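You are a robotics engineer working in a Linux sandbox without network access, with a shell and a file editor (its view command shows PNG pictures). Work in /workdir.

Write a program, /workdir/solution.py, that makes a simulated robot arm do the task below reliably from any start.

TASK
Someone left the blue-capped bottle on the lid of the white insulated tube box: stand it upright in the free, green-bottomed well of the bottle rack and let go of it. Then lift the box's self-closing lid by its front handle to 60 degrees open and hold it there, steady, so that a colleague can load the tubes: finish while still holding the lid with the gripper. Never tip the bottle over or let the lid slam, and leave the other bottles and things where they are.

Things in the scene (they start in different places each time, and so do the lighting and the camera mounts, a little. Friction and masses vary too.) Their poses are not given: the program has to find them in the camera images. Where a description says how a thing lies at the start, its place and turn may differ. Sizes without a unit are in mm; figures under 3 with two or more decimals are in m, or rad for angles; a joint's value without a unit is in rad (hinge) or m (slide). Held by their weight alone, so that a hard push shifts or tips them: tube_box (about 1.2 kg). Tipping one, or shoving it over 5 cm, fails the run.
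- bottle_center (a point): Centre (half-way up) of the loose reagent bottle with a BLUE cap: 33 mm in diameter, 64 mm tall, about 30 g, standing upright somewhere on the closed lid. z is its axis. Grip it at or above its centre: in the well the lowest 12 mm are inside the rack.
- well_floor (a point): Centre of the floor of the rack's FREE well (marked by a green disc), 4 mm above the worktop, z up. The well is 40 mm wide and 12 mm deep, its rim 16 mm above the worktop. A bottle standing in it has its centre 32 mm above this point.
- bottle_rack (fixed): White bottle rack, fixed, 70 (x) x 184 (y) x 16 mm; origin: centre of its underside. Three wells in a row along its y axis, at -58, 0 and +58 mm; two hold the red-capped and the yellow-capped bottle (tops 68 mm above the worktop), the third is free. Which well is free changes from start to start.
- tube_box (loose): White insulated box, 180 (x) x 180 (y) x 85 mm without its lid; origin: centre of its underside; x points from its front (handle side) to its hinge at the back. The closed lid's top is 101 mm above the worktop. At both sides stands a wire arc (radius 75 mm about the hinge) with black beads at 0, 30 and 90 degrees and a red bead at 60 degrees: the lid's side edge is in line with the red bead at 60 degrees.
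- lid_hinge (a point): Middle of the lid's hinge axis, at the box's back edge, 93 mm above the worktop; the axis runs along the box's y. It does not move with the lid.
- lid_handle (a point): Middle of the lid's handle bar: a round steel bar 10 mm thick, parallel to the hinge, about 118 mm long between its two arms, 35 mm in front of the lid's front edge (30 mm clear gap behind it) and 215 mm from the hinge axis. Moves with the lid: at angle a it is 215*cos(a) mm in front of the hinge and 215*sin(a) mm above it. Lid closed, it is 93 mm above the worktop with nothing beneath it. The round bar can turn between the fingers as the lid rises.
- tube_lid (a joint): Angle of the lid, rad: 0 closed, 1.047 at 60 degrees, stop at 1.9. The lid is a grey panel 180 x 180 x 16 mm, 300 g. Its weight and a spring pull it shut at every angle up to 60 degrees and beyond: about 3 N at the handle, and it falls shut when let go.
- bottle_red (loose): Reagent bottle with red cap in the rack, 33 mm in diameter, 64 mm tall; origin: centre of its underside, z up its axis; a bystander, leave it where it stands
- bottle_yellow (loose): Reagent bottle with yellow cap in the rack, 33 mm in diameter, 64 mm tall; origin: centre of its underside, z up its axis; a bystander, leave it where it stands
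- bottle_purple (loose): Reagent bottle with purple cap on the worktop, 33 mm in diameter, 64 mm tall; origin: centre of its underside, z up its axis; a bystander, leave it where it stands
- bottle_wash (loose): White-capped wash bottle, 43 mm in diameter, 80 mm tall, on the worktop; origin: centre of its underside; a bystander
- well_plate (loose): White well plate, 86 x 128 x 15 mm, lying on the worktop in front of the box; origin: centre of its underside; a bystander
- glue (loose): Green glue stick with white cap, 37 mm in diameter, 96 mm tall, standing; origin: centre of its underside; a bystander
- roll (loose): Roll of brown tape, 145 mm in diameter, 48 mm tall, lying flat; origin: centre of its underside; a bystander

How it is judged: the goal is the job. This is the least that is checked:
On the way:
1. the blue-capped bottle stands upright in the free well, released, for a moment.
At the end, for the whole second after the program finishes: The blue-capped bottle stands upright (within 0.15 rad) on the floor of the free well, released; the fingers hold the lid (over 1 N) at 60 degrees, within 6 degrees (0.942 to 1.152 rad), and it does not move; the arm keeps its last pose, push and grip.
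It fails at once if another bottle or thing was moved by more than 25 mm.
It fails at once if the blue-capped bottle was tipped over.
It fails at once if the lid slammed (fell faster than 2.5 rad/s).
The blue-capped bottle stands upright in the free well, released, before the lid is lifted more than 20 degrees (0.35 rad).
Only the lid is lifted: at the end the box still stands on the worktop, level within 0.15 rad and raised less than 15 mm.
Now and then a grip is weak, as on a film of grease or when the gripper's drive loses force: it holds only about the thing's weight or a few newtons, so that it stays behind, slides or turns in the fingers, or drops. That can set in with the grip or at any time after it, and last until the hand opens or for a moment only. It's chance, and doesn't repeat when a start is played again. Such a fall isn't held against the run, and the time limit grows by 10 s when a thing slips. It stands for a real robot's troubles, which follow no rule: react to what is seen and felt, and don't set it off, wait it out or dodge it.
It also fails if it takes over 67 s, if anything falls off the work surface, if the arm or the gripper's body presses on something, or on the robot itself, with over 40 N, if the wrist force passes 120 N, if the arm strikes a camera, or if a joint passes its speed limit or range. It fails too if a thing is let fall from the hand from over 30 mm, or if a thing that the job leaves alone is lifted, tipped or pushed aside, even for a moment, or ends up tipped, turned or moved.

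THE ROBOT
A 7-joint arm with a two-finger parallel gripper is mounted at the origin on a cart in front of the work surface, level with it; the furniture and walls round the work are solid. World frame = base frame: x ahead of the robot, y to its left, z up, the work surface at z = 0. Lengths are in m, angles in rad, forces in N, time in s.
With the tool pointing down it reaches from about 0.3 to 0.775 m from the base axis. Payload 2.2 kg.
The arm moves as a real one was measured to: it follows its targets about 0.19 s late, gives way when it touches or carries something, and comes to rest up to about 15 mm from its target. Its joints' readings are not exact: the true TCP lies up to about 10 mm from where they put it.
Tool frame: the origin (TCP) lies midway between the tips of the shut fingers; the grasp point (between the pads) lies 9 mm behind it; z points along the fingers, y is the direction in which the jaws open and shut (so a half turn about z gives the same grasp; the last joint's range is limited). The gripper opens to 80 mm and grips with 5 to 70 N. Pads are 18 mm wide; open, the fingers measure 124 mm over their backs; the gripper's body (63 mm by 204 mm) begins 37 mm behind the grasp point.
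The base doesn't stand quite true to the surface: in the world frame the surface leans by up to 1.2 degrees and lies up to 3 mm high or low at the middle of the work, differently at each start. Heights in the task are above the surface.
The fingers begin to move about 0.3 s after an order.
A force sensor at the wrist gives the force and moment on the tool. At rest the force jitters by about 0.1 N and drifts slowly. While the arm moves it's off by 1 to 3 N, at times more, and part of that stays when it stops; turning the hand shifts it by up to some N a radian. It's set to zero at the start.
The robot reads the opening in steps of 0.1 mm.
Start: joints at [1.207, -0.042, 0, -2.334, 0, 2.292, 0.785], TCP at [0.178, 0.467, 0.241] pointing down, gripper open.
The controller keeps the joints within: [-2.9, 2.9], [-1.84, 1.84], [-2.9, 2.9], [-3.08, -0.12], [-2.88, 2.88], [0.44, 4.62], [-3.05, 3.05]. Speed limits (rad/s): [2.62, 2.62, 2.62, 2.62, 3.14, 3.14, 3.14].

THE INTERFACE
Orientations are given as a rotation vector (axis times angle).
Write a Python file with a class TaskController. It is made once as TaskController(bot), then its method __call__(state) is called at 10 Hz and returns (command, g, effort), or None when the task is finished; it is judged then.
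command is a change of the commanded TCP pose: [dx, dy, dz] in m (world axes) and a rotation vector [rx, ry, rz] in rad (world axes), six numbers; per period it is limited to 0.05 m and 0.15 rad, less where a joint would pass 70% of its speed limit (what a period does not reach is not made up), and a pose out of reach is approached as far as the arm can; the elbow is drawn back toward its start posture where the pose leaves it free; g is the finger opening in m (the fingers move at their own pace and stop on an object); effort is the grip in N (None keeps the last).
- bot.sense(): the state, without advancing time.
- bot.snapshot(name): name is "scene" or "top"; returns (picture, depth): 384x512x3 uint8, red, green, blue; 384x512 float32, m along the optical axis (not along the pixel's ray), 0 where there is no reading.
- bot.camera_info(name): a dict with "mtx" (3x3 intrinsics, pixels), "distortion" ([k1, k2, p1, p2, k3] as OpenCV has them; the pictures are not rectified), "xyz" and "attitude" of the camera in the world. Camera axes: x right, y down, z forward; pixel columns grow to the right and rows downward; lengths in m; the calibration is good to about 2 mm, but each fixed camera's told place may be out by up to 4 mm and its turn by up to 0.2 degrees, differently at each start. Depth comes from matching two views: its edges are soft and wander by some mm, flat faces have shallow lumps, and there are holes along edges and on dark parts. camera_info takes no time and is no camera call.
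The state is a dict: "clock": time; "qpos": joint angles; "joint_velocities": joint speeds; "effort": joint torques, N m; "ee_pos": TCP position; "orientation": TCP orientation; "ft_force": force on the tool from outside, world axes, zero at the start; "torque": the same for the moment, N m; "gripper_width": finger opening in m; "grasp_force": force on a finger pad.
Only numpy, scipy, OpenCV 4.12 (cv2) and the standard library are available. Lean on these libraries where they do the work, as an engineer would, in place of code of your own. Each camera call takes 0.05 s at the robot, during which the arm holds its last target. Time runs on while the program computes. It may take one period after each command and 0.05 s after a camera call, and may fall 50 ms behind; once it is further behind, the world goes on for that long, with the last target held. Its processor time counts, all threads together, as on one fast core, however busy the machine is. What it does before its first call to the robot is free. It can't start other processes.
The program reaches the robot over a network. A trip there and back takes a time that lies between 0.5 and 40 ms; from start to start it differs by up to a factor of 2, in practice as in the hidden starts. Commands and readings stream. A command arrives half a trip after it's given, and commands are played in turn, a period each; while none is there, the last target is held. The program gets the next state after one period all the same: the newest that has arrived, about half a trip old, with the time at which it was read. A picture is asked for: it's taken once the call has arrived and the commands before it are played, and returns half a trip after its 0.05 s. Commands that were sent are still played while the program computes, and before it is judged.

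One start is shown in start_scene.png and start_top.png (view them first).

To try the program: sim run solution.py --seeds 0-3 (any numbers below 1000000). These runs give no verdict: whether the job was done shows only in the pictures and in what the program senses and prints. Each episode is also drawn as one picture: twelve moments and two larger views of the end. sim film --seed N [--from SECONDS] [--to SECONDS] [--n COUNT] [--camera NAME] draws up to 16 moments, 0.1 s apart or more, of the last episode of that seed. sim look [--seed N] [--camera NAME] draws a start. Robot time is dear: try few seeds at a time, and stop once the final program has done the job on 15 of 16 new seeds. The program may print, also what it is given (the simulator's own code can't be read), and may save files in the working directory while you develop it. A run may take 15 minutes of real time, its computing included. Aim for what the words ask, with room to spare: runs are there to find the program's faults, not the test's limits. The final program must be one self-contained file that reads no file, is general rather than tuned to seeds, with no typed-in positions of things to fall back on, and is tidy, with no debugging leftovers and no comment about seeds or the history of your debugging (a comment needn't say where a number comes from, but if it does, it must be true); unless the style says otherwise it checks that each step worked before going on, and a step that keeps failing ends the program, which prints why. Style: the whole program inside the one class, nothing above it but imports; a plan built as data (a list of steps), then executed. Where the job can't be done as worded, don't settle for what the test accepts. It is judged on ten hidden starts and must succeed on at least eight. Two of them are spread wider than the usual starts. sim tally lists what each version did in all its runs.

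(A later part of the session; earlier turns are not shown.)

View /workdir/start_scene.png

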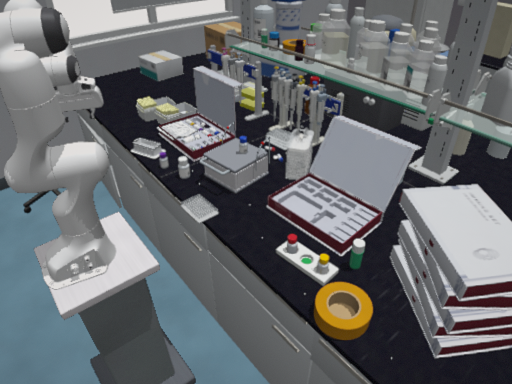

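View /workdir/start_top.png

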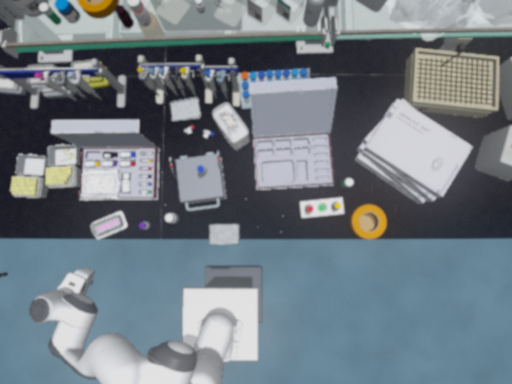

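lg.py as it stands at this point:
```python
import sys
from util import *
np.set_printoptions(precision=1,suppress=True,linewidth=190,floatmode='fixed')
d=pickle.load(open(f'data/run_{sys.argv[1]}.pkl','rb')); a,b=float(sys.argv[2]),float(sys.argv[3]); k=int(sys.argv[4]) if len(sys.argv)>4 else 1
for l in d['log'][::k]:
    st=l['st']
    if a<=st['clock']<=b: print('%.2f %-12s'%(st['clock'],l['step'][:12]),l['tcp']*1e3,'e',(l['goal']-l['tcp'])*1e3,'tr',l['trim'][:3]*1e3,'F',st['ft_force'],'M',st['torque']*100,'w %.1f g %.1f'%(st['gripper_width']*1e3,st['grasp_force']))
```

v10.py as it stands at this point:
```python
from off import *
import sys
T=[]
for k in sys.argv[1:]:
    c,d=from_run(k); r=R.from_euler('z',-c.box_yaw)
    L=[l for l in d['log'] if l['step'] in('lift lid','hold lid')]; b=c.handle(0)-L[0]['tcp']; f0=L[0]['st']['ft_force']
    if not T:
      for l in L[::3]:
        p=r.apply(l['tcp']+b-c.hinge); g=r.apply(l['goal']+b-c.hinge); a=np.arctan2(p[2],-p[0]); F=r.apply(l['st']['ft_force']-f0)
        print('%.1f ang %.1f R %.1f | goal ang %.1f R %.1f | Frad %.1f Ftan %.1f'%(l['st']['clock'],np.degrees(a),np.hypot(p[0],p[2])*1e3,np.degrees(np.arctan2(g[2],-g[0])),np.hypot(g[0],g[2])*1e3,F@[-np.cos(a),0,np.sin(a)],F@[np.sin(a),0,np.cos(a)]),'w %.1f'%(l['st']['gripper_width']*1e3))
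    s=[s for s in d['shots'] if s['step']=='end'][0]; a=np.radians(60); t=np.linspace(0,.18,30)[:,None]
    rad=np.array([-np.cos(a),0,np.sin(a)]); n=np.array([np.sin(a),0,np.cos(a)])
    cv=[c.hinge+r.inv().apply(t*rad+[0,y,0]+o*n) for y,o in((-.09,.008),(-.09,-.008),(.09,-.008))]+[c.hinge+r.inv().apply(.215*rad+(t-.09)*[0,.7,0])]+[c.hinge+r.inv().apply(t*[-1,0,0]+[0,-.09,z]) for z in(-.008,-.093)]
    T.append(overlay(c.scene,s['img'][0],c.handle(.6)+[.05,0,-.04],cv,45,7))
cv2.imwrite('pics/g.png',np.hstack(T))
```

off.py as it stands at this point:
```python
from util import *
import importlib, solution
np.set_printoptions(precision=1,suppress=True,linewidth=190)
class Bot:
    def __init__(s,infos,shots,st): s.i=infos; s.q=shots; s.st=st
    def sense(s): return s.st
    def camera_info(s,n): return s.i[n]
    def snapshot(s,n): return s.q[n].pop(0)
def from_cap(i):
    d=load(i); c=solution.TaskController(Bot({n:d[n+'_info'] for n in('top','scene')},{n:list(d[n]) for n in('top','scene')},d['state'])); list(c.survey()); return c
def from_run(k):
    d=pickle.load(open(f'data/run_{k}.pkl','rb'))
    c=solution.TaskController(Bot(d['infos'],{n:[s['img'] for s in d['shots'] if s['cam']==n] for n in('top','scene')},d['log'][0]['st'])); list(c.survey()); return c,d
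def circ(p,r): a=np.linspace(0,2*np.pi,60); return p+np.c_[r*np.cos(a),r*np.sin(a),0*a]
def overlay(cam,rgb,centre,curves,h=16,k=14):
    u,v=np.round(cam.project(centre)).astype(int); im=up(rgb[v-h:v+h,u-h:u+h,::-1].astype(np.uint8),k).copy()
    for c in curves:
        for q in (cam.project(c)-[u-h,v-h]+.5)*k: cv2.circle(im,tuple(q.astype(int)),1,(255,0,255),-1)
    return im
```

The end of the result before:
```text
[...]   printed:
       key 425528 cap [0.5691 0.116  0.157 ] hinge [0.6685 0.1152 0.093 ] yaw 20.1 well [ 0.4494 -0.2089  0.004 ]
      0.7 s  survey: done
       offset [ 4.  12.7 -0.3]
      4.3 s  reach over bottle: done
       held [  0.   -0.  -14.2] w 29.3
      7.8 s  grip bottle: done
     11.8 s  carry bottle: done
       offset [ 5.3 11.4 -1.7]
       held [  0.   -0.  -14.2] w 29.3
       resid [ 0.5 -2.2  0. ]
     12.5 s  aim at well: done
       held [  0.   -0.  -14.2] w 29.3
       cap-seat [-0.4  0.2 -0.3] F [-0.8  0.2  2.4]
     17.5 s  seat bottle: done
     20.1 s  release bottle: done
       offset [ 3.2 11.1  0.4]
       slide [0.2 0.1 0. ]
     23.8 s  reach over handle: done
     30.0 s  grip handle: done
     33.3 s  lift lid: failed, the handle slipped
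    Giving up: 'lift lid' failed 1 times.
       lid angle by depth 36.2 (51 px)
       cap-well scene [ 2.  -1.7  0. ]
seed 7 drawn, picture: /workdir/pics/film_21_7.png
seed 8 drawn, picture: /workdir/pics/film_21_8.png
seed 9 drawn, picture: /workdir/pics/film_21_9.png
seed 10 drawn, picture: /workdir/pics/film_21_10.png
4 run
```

```bash
cd /workdir; python3 lg.py 402312 7.2 10.5; echo; python3 lg.py 425528 26 34; sim film --seed 7 --from 7.6 --to 12 --n 12
```

View /workdir/pics/film_21_7.png

```text
7.20 grip bottle  [594.6 113.7 143.4] e [-0.5  0.3 -1.4] tr [-0.4 -0.4 -2.9] F [ 0.1 -0.2  0.3] M [-4.2  3.7  0.7] w 52.0 g 0.0
7.30 grip bottle  [594.5 113.7 143.2] e [-0.4  0.3 -1.2] tr [-0.4 -0.4 -2.9] F [ 0.2 -0.2  0.4] M [-5.6  3.2 -0.8] w 52.0 g 0.0
7.40 grip bottle  [594.4 113.7 143.1] e [-0.3  0.3 -1.1] tr [-0.4 -0.4 -2.9] F [ 0.2 -0.1  0.1] M [-4.4  4.8  0.4] w 52.0 g 0.0
7.50 grip bottle  [594.4 113.7 143.1] e [-0.3  0.3 -1.1] tr [-0.4 -0.4 -2.9] F [ 0.0 -0.1  0.2] M [-4.3  4.5 -0.7] w 46.6 g 0.0
7.60 grip bottle  [594.4 113.6 143.0] e [-0.4  0.4 -1.0] tr [-0.4 -0.4 -2.9] F [0.1 0.1 0.4] M [-4.6  4.4  0.8] w 37.1 g 0.0
7.70 grip bottle  [594.5 113.6 143.0] e [-0.4  0.5 -1.0] tr [-0.4 -0.4 -2.9] F [0.4 0.1 1.8] M [-6.2  1.6  0.2] w 27.6 g 28.3
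7.80 grip bottle  [594.6 113.6 143.0] e [-0.5  0.4 -1.0] tr [-0.4 -0.4 -2.9] F [ 0.1 -0.1  1.1] M [-4.4  5.3 -1.6] w 27.3 g 27.9
7.90 carry bottle [595.1 113.5 143.3] e [-1.0  0.5  2.1] tr [0.4 0.4 2.9] F [ 0.5 -0.1  5.9] M [-14.5  -8.8  -1.1] w 27.1 g 19.4
8.00 carry bottle [596.2 113.3 144.7] e [-2.1  0.7  9.8] tr [0.4 0.4 2.9] F [-0.4 -0.3  3.6] M [-4.6  7.3 -0.5] w 26.9 g 12.7
8.10 carry bottle [596.7 113.6 145.4] e [-2.7  0.4 21.9] tr [0.4 0.4 2.9] F [-0.7  0.2  1.7] M [-2.0 12.9  0.8] w 26.8 g 12.6
8.20 carry bottle [597.4 114.0 147.6] e [-3.3  0.1 34.4] tr [0.4 0.4 2.9] F [-0.3  0.1 -0.9] M [-4.8  8.3  0.4] w 26.5 g 12.6
8.30 carry bottle [598.0 114.1 153.0] e [-4.0 -0.0 43.7] tr [0.4 0.4 2.9] F [ 0.0 -0.4 -1.4] M [-7.4  5.1 -0.4] w 26.0 g 12.7
8.40 carry bottle [598.9 114.3 163.3] e [-4.9 -0.3 46.2] tr [0.4 0.4 2.9] F [-0.6  0.2 -1.7] M [-7.2  3.9 -0.1] w 24.8 g 12.6
8.50 carry bottle [599.8 114.8 177.9] e [-5.7 -0.8 40.7] tr [0.4 0.4 2.9] F [ 0.0  0.4 -0.5] M [-6.6  3.2 -0.7] w 7.1 g 0.0
8.60 carry bottle [600.2 115.2 193.9] e [-6.1 -1.2 28.1] tr [0.4 0.4 2.9] F [0.1 0.7 1.4] M [-8.2  2.8 -1.0] w 0.9 g 0.0
8.70 carry bottle [600.0 115.5 208.4] e [-6.0 -1.5 13.6] tr [0.4 0.4 2.9] F [ 0.8 -0.9 -0.7] M [-7.7  3.0 -1.4] w 0.4 g 0.0
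8.80 carry bottle [599.6 115.6 218.6] e [-5.5 -1.6  3.4] tr [0.4 0.4 2.9] F [-0.4 -0.9  1.0] M [-7.6  4.2 -0.7] w 0.4 g 0.0
8.90 carry bottle [599.1 115.6 223.4] e [-5.9 -4.6 -1.4] tr [0.4 0.4 2.9] F [-0.0 -0.4  0.5] M [-9.3  4.7 -0.5] w 0.4 g 0.0
9.00 carry bottle [599.0 115.5 224.0] e [ -8.1 -13.2  -2.0] tr [0.4 0.4 2.9] F [ 0.2  0.1 -0.7] M [-7.1  5.0 -0.4] w 0.4 g 0.0
9.10 carry bottle [598.9 114.8 223.9] e [-11.7 -26.1  -1.9] tr [0.4 0.4 2.9] F [ 0.2  0.2 -0.8] M [-3.5  5.6  0.2] w 0.4 g 0.0
9.20 carry bottle [599.3 111.7 223.8] e [-17.0 -41.0  -1.8] tr [0.4 0.4 2.9] F [ 0.6  0.5 -0.7] M [-1.0  4.6  1.1] w 0.4 g 0.0
9.30 carry bottle [599.0 104.2 222.7] e [-22.6 -55.3  -0.7] tr [0.4 0.4 2.9] F [ 0.2  0.6 -0.2] M [0.6 1.1 0.4] w 0.4 g 0.0
9.40 carry bottle [597.0  91.2 221.1] e [-27.4 -67.2   0.9] tr [0.4 0.4 2.9] F [-0.2  1.1 -0.5] M [ 1.5  1.2 -0.5] w 0.4 g 0.0
9.50 carry bottle [593.1  72.2 220.2] e [-31.0 -75.7   1.8] tr [0.4 0.4 2.9] F [-0.0 -0.8  0.2] M [ 1.9  1.1 -0.2] w 0.4 g 0.0
9.60 carry bottle [587.7  48.3 220.2] e [-33.5 -81.0   1.8] tr [0.4 0.4 2.9] F [-0.8  2.5  0.4] M [-0.4  0.3 -1.1] w 0.4 g 0.0
9.70 carry bottle [580.7  21.1 220.8] e [-34.8 -84.3   1.2] tr [0.4 0.4 2.9] F [-0.3  1.1 -0.5] M [-4.0  0.2  0.1] w 0.4 g 0.0
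9.80 carry bottle [572.4  -8.3 221.7] e [-35.0 -86.1   0.3] tr [0.4 0.4 2.9] F [-0.7  0.5 -1.0] M [-4.8 -1.6 -0.3] w 0.4 g 0.0
9.90 carry bottle [563.4 -38.9 222.5] e [-34.4 -86.7  -0.5] tr [0.4 0.4 2.9] F [ 1.4 -1.4 -0.3] M [-5.3 -0.2 -1.4] w 0.4 g 0.0
10.00 carry bottle [554.0 -70.4 223.1] e [-33.3 -85.7  -1.1] tr [0.4 0.4 2.9] F [ 1.4  1.1 -0.2] M [-5.9 -0.8 -1.2] w 0.4 g 0.0
10.10 carry bottle [ 544.3 -102.1  223.5] e [-31.6 -83.3  -1.5] tr [0.4 0.4 2.9] F [ 0.0 -0.2 -0.8] M [-6.3  0.6  0.3] w 0.4 g 0.0
10.20 carry bottle [ 534.5 -133.5  223.8] e [-29.2 -79.3  -1.8] tr [0.4 0.4 2.9] F [-0.7 -0.4 -1.5] M [-7.6  0.2 -0.8] w 0.4 g 0.0
10.30 carry bottle [ 524.8 -164.0  224.2] e [-26.2 -73.7  -2.2] tr [0.4 0.4 2.9] F [-0.3  1.5 -0.5] M [-8.1  1.4 -0.5] w 0.4 g 0.0
10.40 carry bottle [ 514.5 -192.6  225.1] e [-21.9 -66.9  -3.1] tr [0.4 0.4 2.9] F [-1.5 -3.5  1.8] M [-9.7  1.1 -1.3] w 0.4 g 0.0
10.50 carry bottle [ 503.7 -218.4  226.0] e [-16.0 -59.1  -4.0] tr [0.4 0.4 2.9] F [ 0.4 -2.2  0.8] M [-10.2   1.8   0.2] w 0.4 g 0.0

26.00 grip handle  [457.8  39.5 123.4] e [ 4.0 -0.0 -0.9] tr [-0.1  1.5 -2.2] F [ 0.2 -0.6 -0.2] M [-12.7  25.4  -1.5] w 24.9 g 0.0
26.10 grip handle  [458.2  39.4 123.0] e [ 3.6  0.1 -0.5] tr [-0.2  1.5 -2.4] F [ 0.2 -0.6 -0.1] M [-12.2  25.5  -0.4] w 24.9 g 0.0
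26.20 grip handle  [459.0  39.5 123.0] e [ 2.8 -0.0 -0.5] tr [-0.1  1.4 -2.5] F [ 0.1 -0.8  0.0] M [-13.3  25.0  -0.5] w 24.9 g 0.0
26.30 grip handle  [459.3  39.6 122.9] e [ 2.6 -0.1 -0.4] tr [ 0.6  1.4 -2.5] F [ 0.2 -0.8 -0.2] M [-11.2  25.1  -1.5] w 24.9 g 0.0
26.40 grip handle  [459.2  39.5 122.8] e [ 2.6 -0.0 -0.2] tr [ 1.6  1.5 -2.4] F [ 0.1 -0.8 -0.1] M [-11.4  25.3  -0.3] w 24.9 g 0.0
26.50 grip handle  [459.2  39.4 122.7] e [ 2.7  0.1 -0.1] tr [ 2.0  1.5 -2.5] F [ 0.1 -0.7 -0.1] M [-12.3  25.3  -2.4] w 24.9 g 0.0
26.60 grip handle  [459.3  39.3 122.7] e [ 2.6  0.2 -0.7] tr [ 2.2  1.6 -2.5] F [ 0.4 -0.7 -0.2] M [-12.5  24.8  -1.6] w 24.9 g 0.0
26.70 grip handle  [459.7  39.4 122.7] e [ 2.5  0.2 -2.4] tr [ 2.5  1.5 -2.4] F [ 0.3 -1.0  0.0] M [-12.1  25.5  -1.1] w 24.9 g 0.0
26.80 grip handle  [460.1  39.5 122.7] e [ 2.5  0.3 -4.7] tr [ 2.9  1.5 -2.4] F [ 0.2 -0.7 -0.2] M [-12.6  26.3  -1.5] w 24.9 g 0.0
26.90 grip handle  [460.4  39.5 122.3] e [ 2.7  0.4 -7.5] tr [ 3.2  1.5 -2.3] F [ 0.1 -0.7 -0.3] M [-11.8  24.7  -2.1] w 24.9 g 0.0
27.00 grip handle  [460.9  39.7 121.3] e [  2.9   0.5 -10.2] tr [ 3.3  1.5 -2.3] F [-0.3 -0.7 -0.1] M [-11.9  25.1  -1.7] w 24.9 g 0.0
27.10 grip handle  [461.5  39.8 119.4] e [  2.9   0.6 -12.4] tr [ 3.3  1.4 -2.3] F [-0.1 -1.0 -0.3] M [-12.1  26.3  -2.7] w 24.9 g 0.0
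27.20 grip handle  [462.0  39.9 116.6] e [  3.1   0.8 -14.0] tr [ 3.5  1.4 -2.3] F [ 0.5 -0.5  0.6] M [-13.1  25.6  -2.2] w 24.9 g 0.0
27.30 grip handle  [462.6  40.0 113.0] e [  3.3   0.9 -14.9] tr [ 3.8  1.5 -2.2] F [ 0.8 -0.1  0.6] M [-12.5  25.0  -0.3] w 24.9 g 0.0
27.40 grip handle  [463.2  40.1 109.1] e [  3.4   1.2 -15.2] tr [ 3.9  1.6 -2.2] F [-0.1 -0.4 -1.2] M [-11.1  25.8  -1.3] w 24.9 g 0.0
27.50 grip handle  [464.1  40.0 104.8] e [  3.2   1.5 -15.1] tr [ 3.9  1.8 -2.2] F [ 0.2 -0.6  0.6] M [-11.3  28.0  -1.6] w 24.9 g 0.0
27.60 grip handle  [465.1  39.8 100.5] e [  2.8   1.9 -14.5] tr [ 3.9  2.1 -2.1] F [-0.1 -0.4 -0.2] M [-13.4  23.8  -2.1] w 24.9 g 0.0
27.70 grip handle  [466.0  39.7  96.1] e [  2.4   2.2 -13.3] tr [ 3.9  2.5 -2.1] F [-0.2 -1.1  0.1] M [-12.6  23.9  -1.8] w 24.9 g 0.0
27.80 grip handle  [466.8  39.7  91.9] e [  2.0   2.3 -11.5] tr [ 4.0  2.8 -2.1] F [ 0.1 -0.1  0.5] M [-13.0  24.4  -1.7] w 24.9 g 0.0
27.90 grip handle  [467.6  40.2  88.0] e [ 1.5  1.9 -9.3] tr [ 4.0  3.0 -2.1] F [-0.5 -0.9 -0.4] M [-12.7  23.8  -2.7] w 24.9 g 0.0
28.00 grip handle  [468.2  41.2  84.7] e [ 0.9  1.0 -6.5] tr [ 3.9  2.8 -2.1] F [ 0.2 -0.7 -0.4] M [-12.5  25.1  -1.6] w 24.9 g 0.0
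28.10 grip handle  [468.8  42.2  82.0] e [ 0.4 -0.0 -3.7] tr [ 3.9  2.8 -2.1] F [ 0.2 -1.2 -0.6] M [-11.8  25.4  -1.0] w 24.9 g 0.0
28.20 grip handle  [469.2  42.9  80.0] e [-0.0 -0.7 -1.8] tr [ 3.9  2.8 -2.1] F [-0.5 -0.8  0.4] M [-11.2  23.3  -2.1] w 24.9 g 0.0
28.30 grip handle  [469.5  43.2  78.9] e [-0.3 -1.1 -0.7] tr [ 3.7  2.3 -2.2] F [ 0.0 -0.8 -0.3] M [-11.9  24.2  -1.5] w 24.9 g 0.0
28.40 grip handle  [469.7  43.5  78.6] e [-0.5 -1.3 -0.4] tr [ 3.5  1.9 -2.3] F [ 0.0 -0.6 -0.2] M [-12.6  25.1  -0.5] w 24.9 g 0.0
28.50 grip handle  [469.9  43.7  78.7] e [-0.7 -1.5 -0.5] tr [ 3.4  1.6 -2.4] F [ 0.4 -0.6 -0.1] M [-11.9  24.4  -0.5] w 24.9 g 0.0
28.60 grip handle  [470.0  43.8  78.8] e [-0.9 -1.6 -0.6] tr [ 3.2  1.4 -2.6] F [ 0.3 -0.8 -0.1] M [-11.8  23.5  -0.6] w 24.9 g 0.0
28.70 grip handle  [470.1  43.6  78.8] e [-1.0 -1.5 -0.6] tr [ 3.0  1.1 -2.7] F [ 0.1 -0.6 -0.2] M [-11.9  24.5  -1.9] w 24.9 g 0.0
28.80 grip handle  [470.2  43.3  78.8] e [-1.0 -1.2 -0.6] tr [ 2.8  0.9 -2.8] F [ 0.2 -0.6 -0.2] M [-13.5  24.9  -0.7] w 24.9 g 0.0
28.90 grip handle  [470.1  43.0  78.7] e [-0.9 -0.9 -0.5] tr [ 2.6  0.8 -2.8] F [ 0.3 -0.5 -0.1] M [-12.8  26.4  -1.2] w 24.9 g 0.0
29.00 grip handle  [470.1  42.8  78.6] e [-1.0 -0.6 -0.3] tr [ 2.4  0.8 -2.9] F [ 0.2 -0.5 -0.1] M [-13.5  24.8  -2.1] w 24.9 g 0.0
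29.10 grip handle  [470.2  42.6  78.5] e [-1.0 -0.4 -0.2] tr [ 2.2  0.8 -2.9] F [ 0.2 -0.8 -0.4] M [-13.4  25.5  -0.7] w 24.9 g 0.0
29.20 grip handle  [470.2  42.5  78.4] e [-1.0 -0.4 -0.1] tr [ 2.2  0.8 -2.9] F [-0.1 -0.7 -0.3] M [-12.4  25.5  -1.1] w 24.9 g 0.0
29.30 grip handle  [470.1  42.5  78.3] e [-1.0 -0.4 -0.1] tr [ 2.2  0.8 -2.9] F [ 0.1 -0.6 -0.2] M [-12.7  25.8  -2.9] w 24.9 g 0.0
29.40 grip handle  [470.1  42.6  78.3] e [-1.0 -0.4 -0.0] tr [ 2.2  0.8 -2.9] F [ 0.1 -0.7 -0.1] M [-11.5  25.3  -1.6] w 24.9 g 0.0
29.50 grip handle  [470.1  42.6  78.3] e [-1.0 -0.4 -0.0] tr [ 2.2  0.8 -2.9] F [ 0.2 -0.7 -0.3] M [-12.4  25.2  -1.8] w 24.9 g 0.0
29.60 grip handle  [470.2  42.6  78.3] e [-1.0 -0.4 -0.1] tr [ 2.2  0.8 -2.9] F [-0.0 -0.7 -0.1] M [-11.2  24.9  -2.1] w 20.3 g 0.0
29.70 grip handle  [470.2  42.6  78.3] e [-1.0 -0.4 -0.1] tr [ 2.2  0.8 -2.9] F [-0.1 -0.6 -0.3] M [-13.2  25.6  -2.5] w 11.0 g 0.0
29.80 grip handle  [470.0  42.6  78.1] e [-0.9 -0.4  0.1] tr [ 2.2  0.8 -2.9] F [-0.9 -0.9  0.8] M [-15.0  40.3   4.3] w 8.4 g 15.3
29.90 grip handle  [470.0  42.6  78.2] e [-0.9 -0.4  0.1] tr [ 2.2  0.8 -2.9] F [-1.0 -0.9  0.5] M [-15.9  41.5   3.4] w 8.4 g 15.3
30.00 lift lid     [470.0  42.6  78.2] e [-0.6 -0.2  0.2] tr [-2.2 -0.8  2.9] F [-1.0 -1.1  0.6] M [-17.0  43.3   5.5] w 8.4 g 15.3
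30.10 lift lid     [470.1  42.6  78.2] e [-1.2 -0.4  0.7] tr [-2.2 -0.8  2.9] F [-1.1 -0.7  0.5] M [-13.0  45.5   6.5] w 8.4 g 15.3
30.20 lift lid     [470.1  42.5  78.2] e [-1.9 -0.6  1.6] tr [-2.2 -0.8  2.9] F [-1.6  0.1  0.4] M [ 5.2 60.3  8.8] w 8.4 g 15.3
30.30 lift lid     [470.1  42.5  78.2] e [-2.7 -0.9  2.9] tr [-2.2 -0.8  2.9] F [-1.8 -0.1  0.6] M [ 2.5 63.7  6.3] w 8.4 g 15.3
30.40 lift lid     [470.1  42.5  78.2] e [-3.5 -1.2  4.4] tr [-2.2 -0.8  2.9] F [-1.9 -0.0  0.5] M [ 2.0 60.8  3.7] w 8.4 g 15.3
30.50 lift lid     [470.1  42.5  78.2] e [-3.9 -1.4  6.2] tr [-2.2 -0.8  2.9] F [-1.2 -0.1  0.2] M [ 2.0 52.9  4.4] w 8.4 g 15.4
30.60 lift lid     [470.1  42.5  78.5] e [-3.8 -1.3  8.1] tr [-2.2 -0.8  2.9] F [-0.3  0.3 -1.4] M [ 6.0 38.5  2.9] w 8.4 g 15.6
30.70 lift lid     [470.1  42.5  78.7] e [-3.2 -1.1 10.4] tr [-2.2 -0.8  2.9] F [ 0.4  0.2 -2.4] M [ 1.2 30.1  1.0] w 8.4 g 15.8
30.80 lift lid     [470.1  42.5  79.1] e [-2.6 -0.8 12.7] tr [-2.2 -0.8  2.9] F [ 0.6  0.1 -2.6] M [ 2.1 25.6  1.9] w 8.4 g 15.8
30.90 lift lid     [470.1  42.5  80.2] e [-2.0 -0.6 14.7] tr [-2.2 -0.8  2.9] F [ 0.2  0.2 -3.3] M [ 1.2 29.6  2.8] w 8.4 g 15.9
31.00 lift lid     [470.1  42.4  82.0] e [-1.7 -0.5 16.1] tr [-2.2 -0.8  2.9] F [-0.3  0.6 -3.1] M [ 0.2 35.7  3.6] w 8.4 g 15.9
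31.10 lift lid     [470.1  42.4  84.4] e [-0.8 -0.1 17.2] tr [-2.2 -0.8  2.9] F [ 0.5  0.9 -3.9] M [-2.0 42.9  2.6] w 8.4 g 16.0
31.20 lift lid     [470.2  42.3  87.1] e [-0.2  0.2 18.1] tr [-2.2 -0.8  2.9] F [-0.1  0.4 -3.7] M [-3.8 45.4  3.2] w 8.4 g 16.0
31.30 lift lid     [470.3  42.2  90.1] e [ 0.3  0.6 19.0] tr [-2.2 -0.8  2.9] F [-0.2  0.7 -3.6] M [-2.3 48.5  2.9] w 8.4 g 16.1
31.40 lift lid     [470.5  42.1  93.4] e [ 1.0  1.0 19.8] tr [-2.2 -0.8  2.9] F [-0.1  0.7 -3.6] M [-1.9 48.2  3.8] w 8.4 g 16.2
31.50 lift lid     [470.8  42.1  96.8] e [ 1.2  1.1 20.6] tr [-2.2 -0.8  2.9] F [-0.8 -0.1 -3.9] M [-3.2 44.6  4.2] w 8.3 g 16.1
31.60 lift lid     [471.1  42.2 100.6] e [ 1.8  1.4 21.2] tr [-2.2 -0.8  2.9] F [ 0.2 -0.5 -4.3] M [-5.7 39.6  3.2] w 8.3 g 16.0
31.70 lift lid     [471.6  42.3 104.7] e [ 3.0  1.9 21.7] tr [-2.2 -0.8  2.9] F [ 0.9  0.5 -4.3] M [-4.1 32.0  2.9] w 8.2 g 16.0
31.80 lift lid     [472.2  42.5 109.0] e [ 4.2  2.4 22.0] tr [-2.2 -0.8  2.9] F [ 1.1 -0.4 -3.7] M [-7.6 29.6  2.8] w 8.2 g 15.9
31.90 lift lid     [472.8  42.7 113.5] e [ 5.1  2.8 22.3] tr [-2.2 -0.8  2.9] F [ 0.5 -0.1 -3.5] M [-12.0  39.1   2.0] w 8.1 g 15.8
32.00 lift lid     [473.6  42.9 117.9] e [ 6.2  3.2 22.8] tr [-2.2 -0.8  2.9] F [ 0.8 -0.3 -4.2] M [-10.9  42.2   2.6] w 7.9 g 15.7
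32.10 lift lid     [474.4  43.2 122.4] e [ 6.6  3.4 23.3] tr [-2.2 -0.8  2.9] F [-0.6 -0.4 -3.3] M [-9.9 41.3  3.2] w 7.8 g 15.5
32.20 lift lid     [475.4  43.4 126.9] e [ 6.3  3.4 23.7] tr [-2.2 -0.8  2.9] F [-1.6 -1.4 -3.5] M [-20.2  66.4   4.2] w 7.7 g 15.2
32.30 lift lid     [476.5  43.8 131.6] e [ 6.0  3.4 24.1] tr [-2.2 -0.8  2.9] F [-1.6 -1.5 -3.9] M [-26.1  67.5   2.1] w 7.5 g 15.1
32.40 lift lid     [477.8  44.2 136.4] e [ 6.3  3.5 24.3] tr [-2.2 -0.8  2.9] F [-0.8 -0.6 -3.5] M [-19.5  56.6   2.4] w 7.5 g 15.0
32.50 lift lid     [479.2  44.6 141.5] e [ 7.2  3.9 24.2] tr [-2.2 -0.8  2.9] F [ 0.2 -0.0 -3.8] M [-11.1  33.6   0.7] w 7.3 g 14.9
32.60 lift lid     [480.9  45.2 146.7] e [ 7.4  4.1 24.1] tr [-2.2 -0.8  2.9] F [-0.3 -1.7 -3.6] M [-20.0  41.0  -0.2] w 7.1 g 14.7
32.70 lift lid     [482.7  45.8 151.9] e [ 7.8  4.3 23.9] tr [-2.2 -0.8  2.9] F [-0.4 -0.3 -4.0] M [-23.6  48.3   1.6] w 7.0 g 14.4
32.80 lift lid     [484.6  46.4 157.0] e [ 8.0  4.5 23.7] tr [-2.2 -0.8  2.9] F [-0.4 -1.4 -3.8] M [-28.8  48.8   0.2] w 6.7 g 14.1
32.90 lift lid     [486.6  47.0 162.1] e [ 9.3  5.0 23.6] tr [-2.2 -0.8  2.9] F [ 1.3 -0.7 -4.0] M [-15.7  29.2  -1.8] w 6.6 g 14.1
33.00 lift lid     [488.8  47.7 167.1] e [ 9.3  5.1 23.4] tr [-2.2 -0.8  2.9] F [-0.6 -1.8 -4.5] M [-24.4  43.1  -1.0] w 6.5 g 13.7
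33.10 lift lid     [491.1  48.5 172.1] e [ 9.0  5.1 23.2] tr [-2.2 -0.8  2.9] F [-1.5 -0.9 -3.7] M [-30.1  52.1   0.1] w 6.2 g 13.3
33.20 lift lid     [493.5  49.3 177.0] e [ 8.9  5.1 22.9] tr [-2.2 -0.8  2.9] F [-1.1 -1.2 -3.8] M [-30.0  48.2   0.1] w 6.1 g 13.0
33.30 lift lid     [496.0  50.1 181.9] e [ 6.4  4.3 18.0] tr [-2.2 -0.8  2.9] F [ 0.1 -0.4 -4.5] M [-26.1  33.7  -1.4] w 5.8 g 13.1
picture: /workdir/pics/part_0_7.png
```

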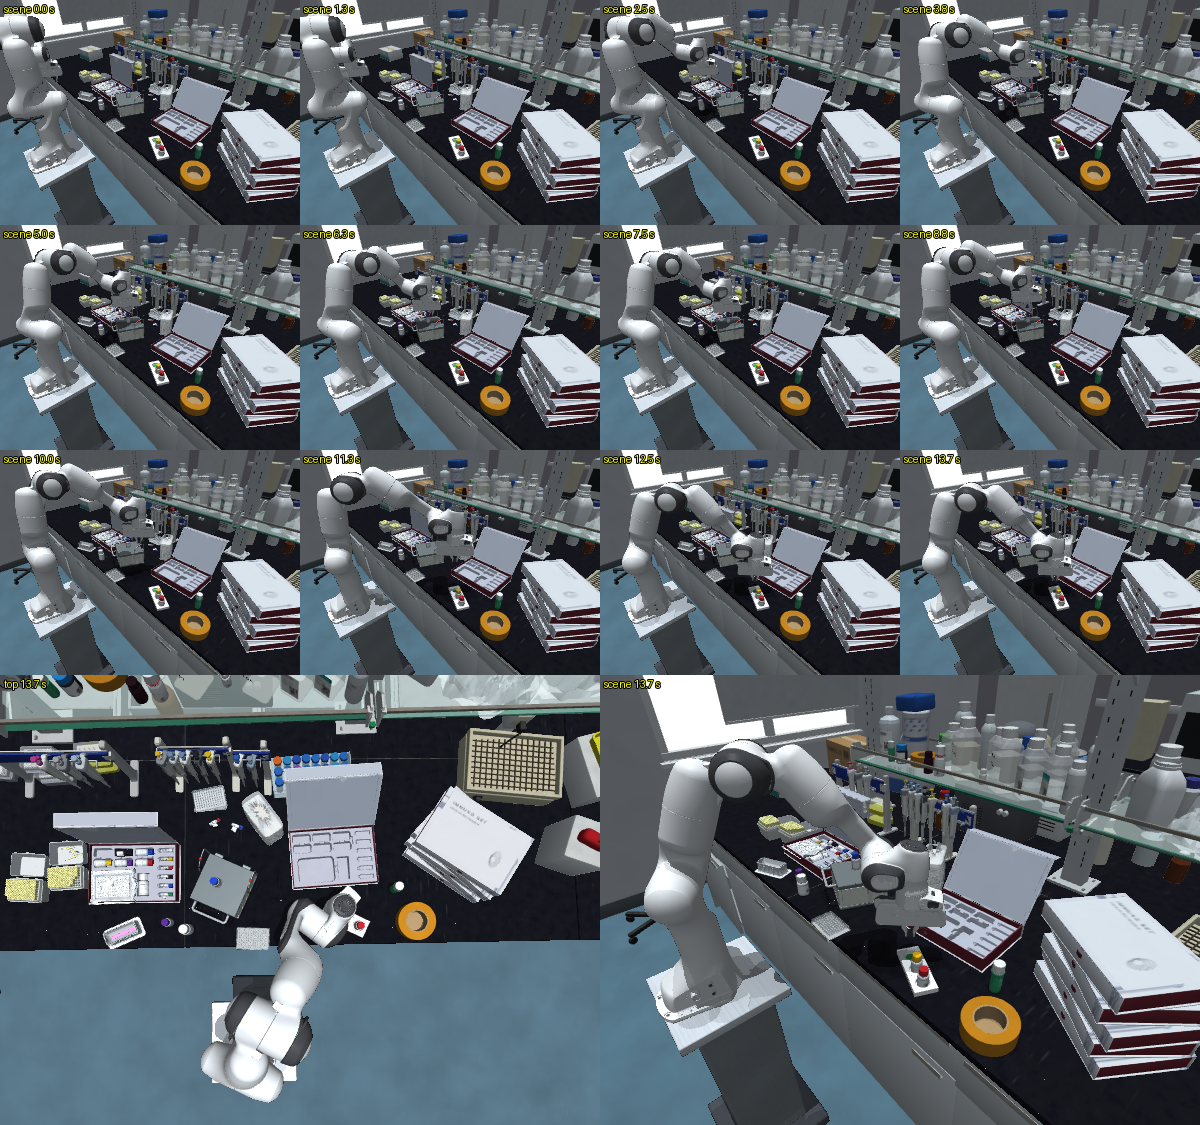

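```bash
cd /workdir; python3 v10.py 401095 409051 2>&1 | grep -v Warn | awk 'NR%2'; python3 lg.py 409051 28.5 39 6 | cut -c1-20,120-; cat > v12.py <<'E'
from off import *
import glob
for f in sorted(glob.glob('data/run_*.pkl')):
    k=f[9:-4]; c,d=from_run(k); r=R.from_euler('z',c.box_yaw); L=r.inv().apply(c.scene.cloud.reshape(-1,3)-c.hinge); m=(abs(L[:,0]+.09)<.07)&(abs(L[:,1])<.07)&(abs(L[:,2]-.008)<.012)
    t=cv2.GaussianBlur(c.top.tint(355),(0,0),.8); u,v=np.round(c.top.project(c.bead)).astype(int)
    w=[l['st']['gripper_width']*1e3 for l in d['log'] if l['step']=='lift lid']; b=[l for l in d['log'] if l['step']=='carry bottle'][0]
    print(k,'lid h %.1f'%(np.median(L[m,2])*1e3+93),'bead tint %.0f'%t[v-1:v+2,u-1:u+2].max(),'tip z %.1f w %.1f g %.1f'%(b['tcp'][2]*1e3-101,b['st']['gripper_width']*1e3,b['st']['grasp_force']),'open',d['log'][0]['st']['gripper_width'],np.round(w[::20],1))
E
python3 v12.py 2>&1 | grep -v Warn
```

View /workdir/pics/g.png

```text
29.0 ang 0.0 R 215.0 | goal ang 0.0 R 214.9 | Frad 0.0 Ftan 0.0 w 9.4
29.6 ang 0.1 R 214.9 | goal ang 2.2 R 216.5 | Frad 1.5 Ftan -1.2 w 9.4
30.2 ang 2.3 R 215.0 | goal ang 7.2 R 215.5 | Frad -0.4 Ftan -4.0 w 9.4
30.8 ang 8.1 R 215.3 | goal ang 14.3 R 213.6 | Frad -1.3 Ftan -5.4 w 9.5
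31.4 ang 15.5 R 215.8 | goal ang 22.5 R 215.7 | Frad -0.8 Ftan -5.0 w 9.5
32.0 ang 24.0 R 216.4 | goal ang 31.1 R 217.2 | Frad -0.4 Ftan -4.6 w 9.5
32.6 ang 32.4 R 217.2 | goal ang 39.3 R 219.5 | Frad -0.6 Ftan -4.2 w 9.5
33.2 ang 40.1 R 218.1 | goal ang 46.6 R 220.9 | Frad -5.1 Ftan -4.0 w 9.5
33.8 ang 47.3 R 219.9 | goal ang 53.3 R 218.7 | Frad -3.3 Ftan -4.4 w 9.4
34.4 ang 52.1 R 220.4 | goal ang 56.4 R 220.8 | Frad -2.1 Ftan -4.0 w 9.4
35.0 ang 53.7 R 220.6 | goal ang 57.0 R 223.5 | Frad -4.1 Ftan -4.2 w 9.4
35.7 ang 55.5 R 220.8 | goal ang 60.6 R 223.0 | Frad -5.5 Ftan -4.4 w 9.4
36.3 ang 58.0 R 221.1 | goal ang 61.5 R 224.1 | Frad -4.2 Ftan -4.2 w 9.4
36.9 ang 58.2 R 221.1 | goal ang 61.8 R 225.2 | Frad -5.1 Ftan -4.3 w 9.4
37.5 ang 58.5 R 221.2 | goal ang 62.2 R 225.9 | Frad -5.6 Ftan -4.3 w 9.4
38.1 ang 58.8 R 221.2 | goal ang 62.2 R 226.1 | Frad -5.6 Ftan -4.5 w 9.4
38.7 ang 58.8 R 221.2 | goal ang 62.2 R 226.1 | Frad -5.6 Ftan -4.3 w 9.4
28.63 grip handle  [w 11.0 g 2.2
29.23 lift lid     [.4 g 15.9
29.83 lift lid     [.4 g 15.9
30.43 lift lid     [w 9.4 g 16.0
31.03 lift lid     [w 9.5 g 16.0
31.63 lift lid     [w 9.5 g 16.0
32.23 lift lid     [w 9.4 g 16.0
32.83 lift lid     [w 9.4 g 16.0
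33.43 lift lid     [w 9.4 g 16.0
34.03 lift lid     [w 9.4 g 16.0
34.63 lift lid     [.4 g 16.0
35.30 lift lid     [w 9.4 g 16.0
35.90 lift lid     [w 9.4 g 16.0
36.50 lift lid     [w 9.4 g 16.0
37.10 lift lid     [w 9.4 g 16.0
37.70 hold lid     [w 9.4 g 16.0
38.30 hold lid     [w 9.4 g 16.0
38.90 hold lid     [w 9.4 g 16.0
383355 lid h 100.8 bead tint 71 tip z 39.6 w 28.1 g 29.0 open 0.08052000000000001 [9.2 9.1 9.1]
391569 lid h 102.1 bead tint 61 tip z 39.4 w 28.8 g 28.9 open 0.08052000000000001 [9.2 9.1 9.1]
394209 lid h 103.3 bead tint 55 tip z 39.1 w 30.0 g 30.0 open 0.08052000000000001 [9.1 9.1 9.1]
401095 lid h 100.8 bead tint 79 tip z 41.6 w 28.5 g 28.8 open 0.08052000000000001 [9.4 9.5 9.5 9.4 9.4]
402312 lid h 101.3 bead tint 64 tip z 42.3 w 27.1 g 19.4 open 0.08052000000000001 []
409051 lid h 102.9 bead tint 67 tip z 41.7 w 29.2 g 28.8 open 0.08052000000000001 [9.5 9.5 9.4 9.4 9.4]
413698 lid h 101.7 bead tint 61 tip z 41.4 w 28.9 g 28.7 open 0.08052000000000001 [9.1 9.1 9.1]
422760 lid h 101.6 bead tint 59 tip z 41.1 w 29.4 g 29.0 open 0.08052000000000001 [9.1 9.1 9.1]
425528 lid h 102.6 bead tint 71 tip z 41.8 w 29.3 g 29.7 open 0.08052000000000001 [8.4 7.9]
435892 lid h 102.0 bead tint 85 tip z 41.2 w 29.8 g 29.1 open 0.08052000000000001 [9.1 9.1 9.1]
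441810 lid h 100.5 bead tint 64 tip z 41.4 w 28.0 g 28.8 open 0.08052000000000001 [9.1 9.1 9.1]
```

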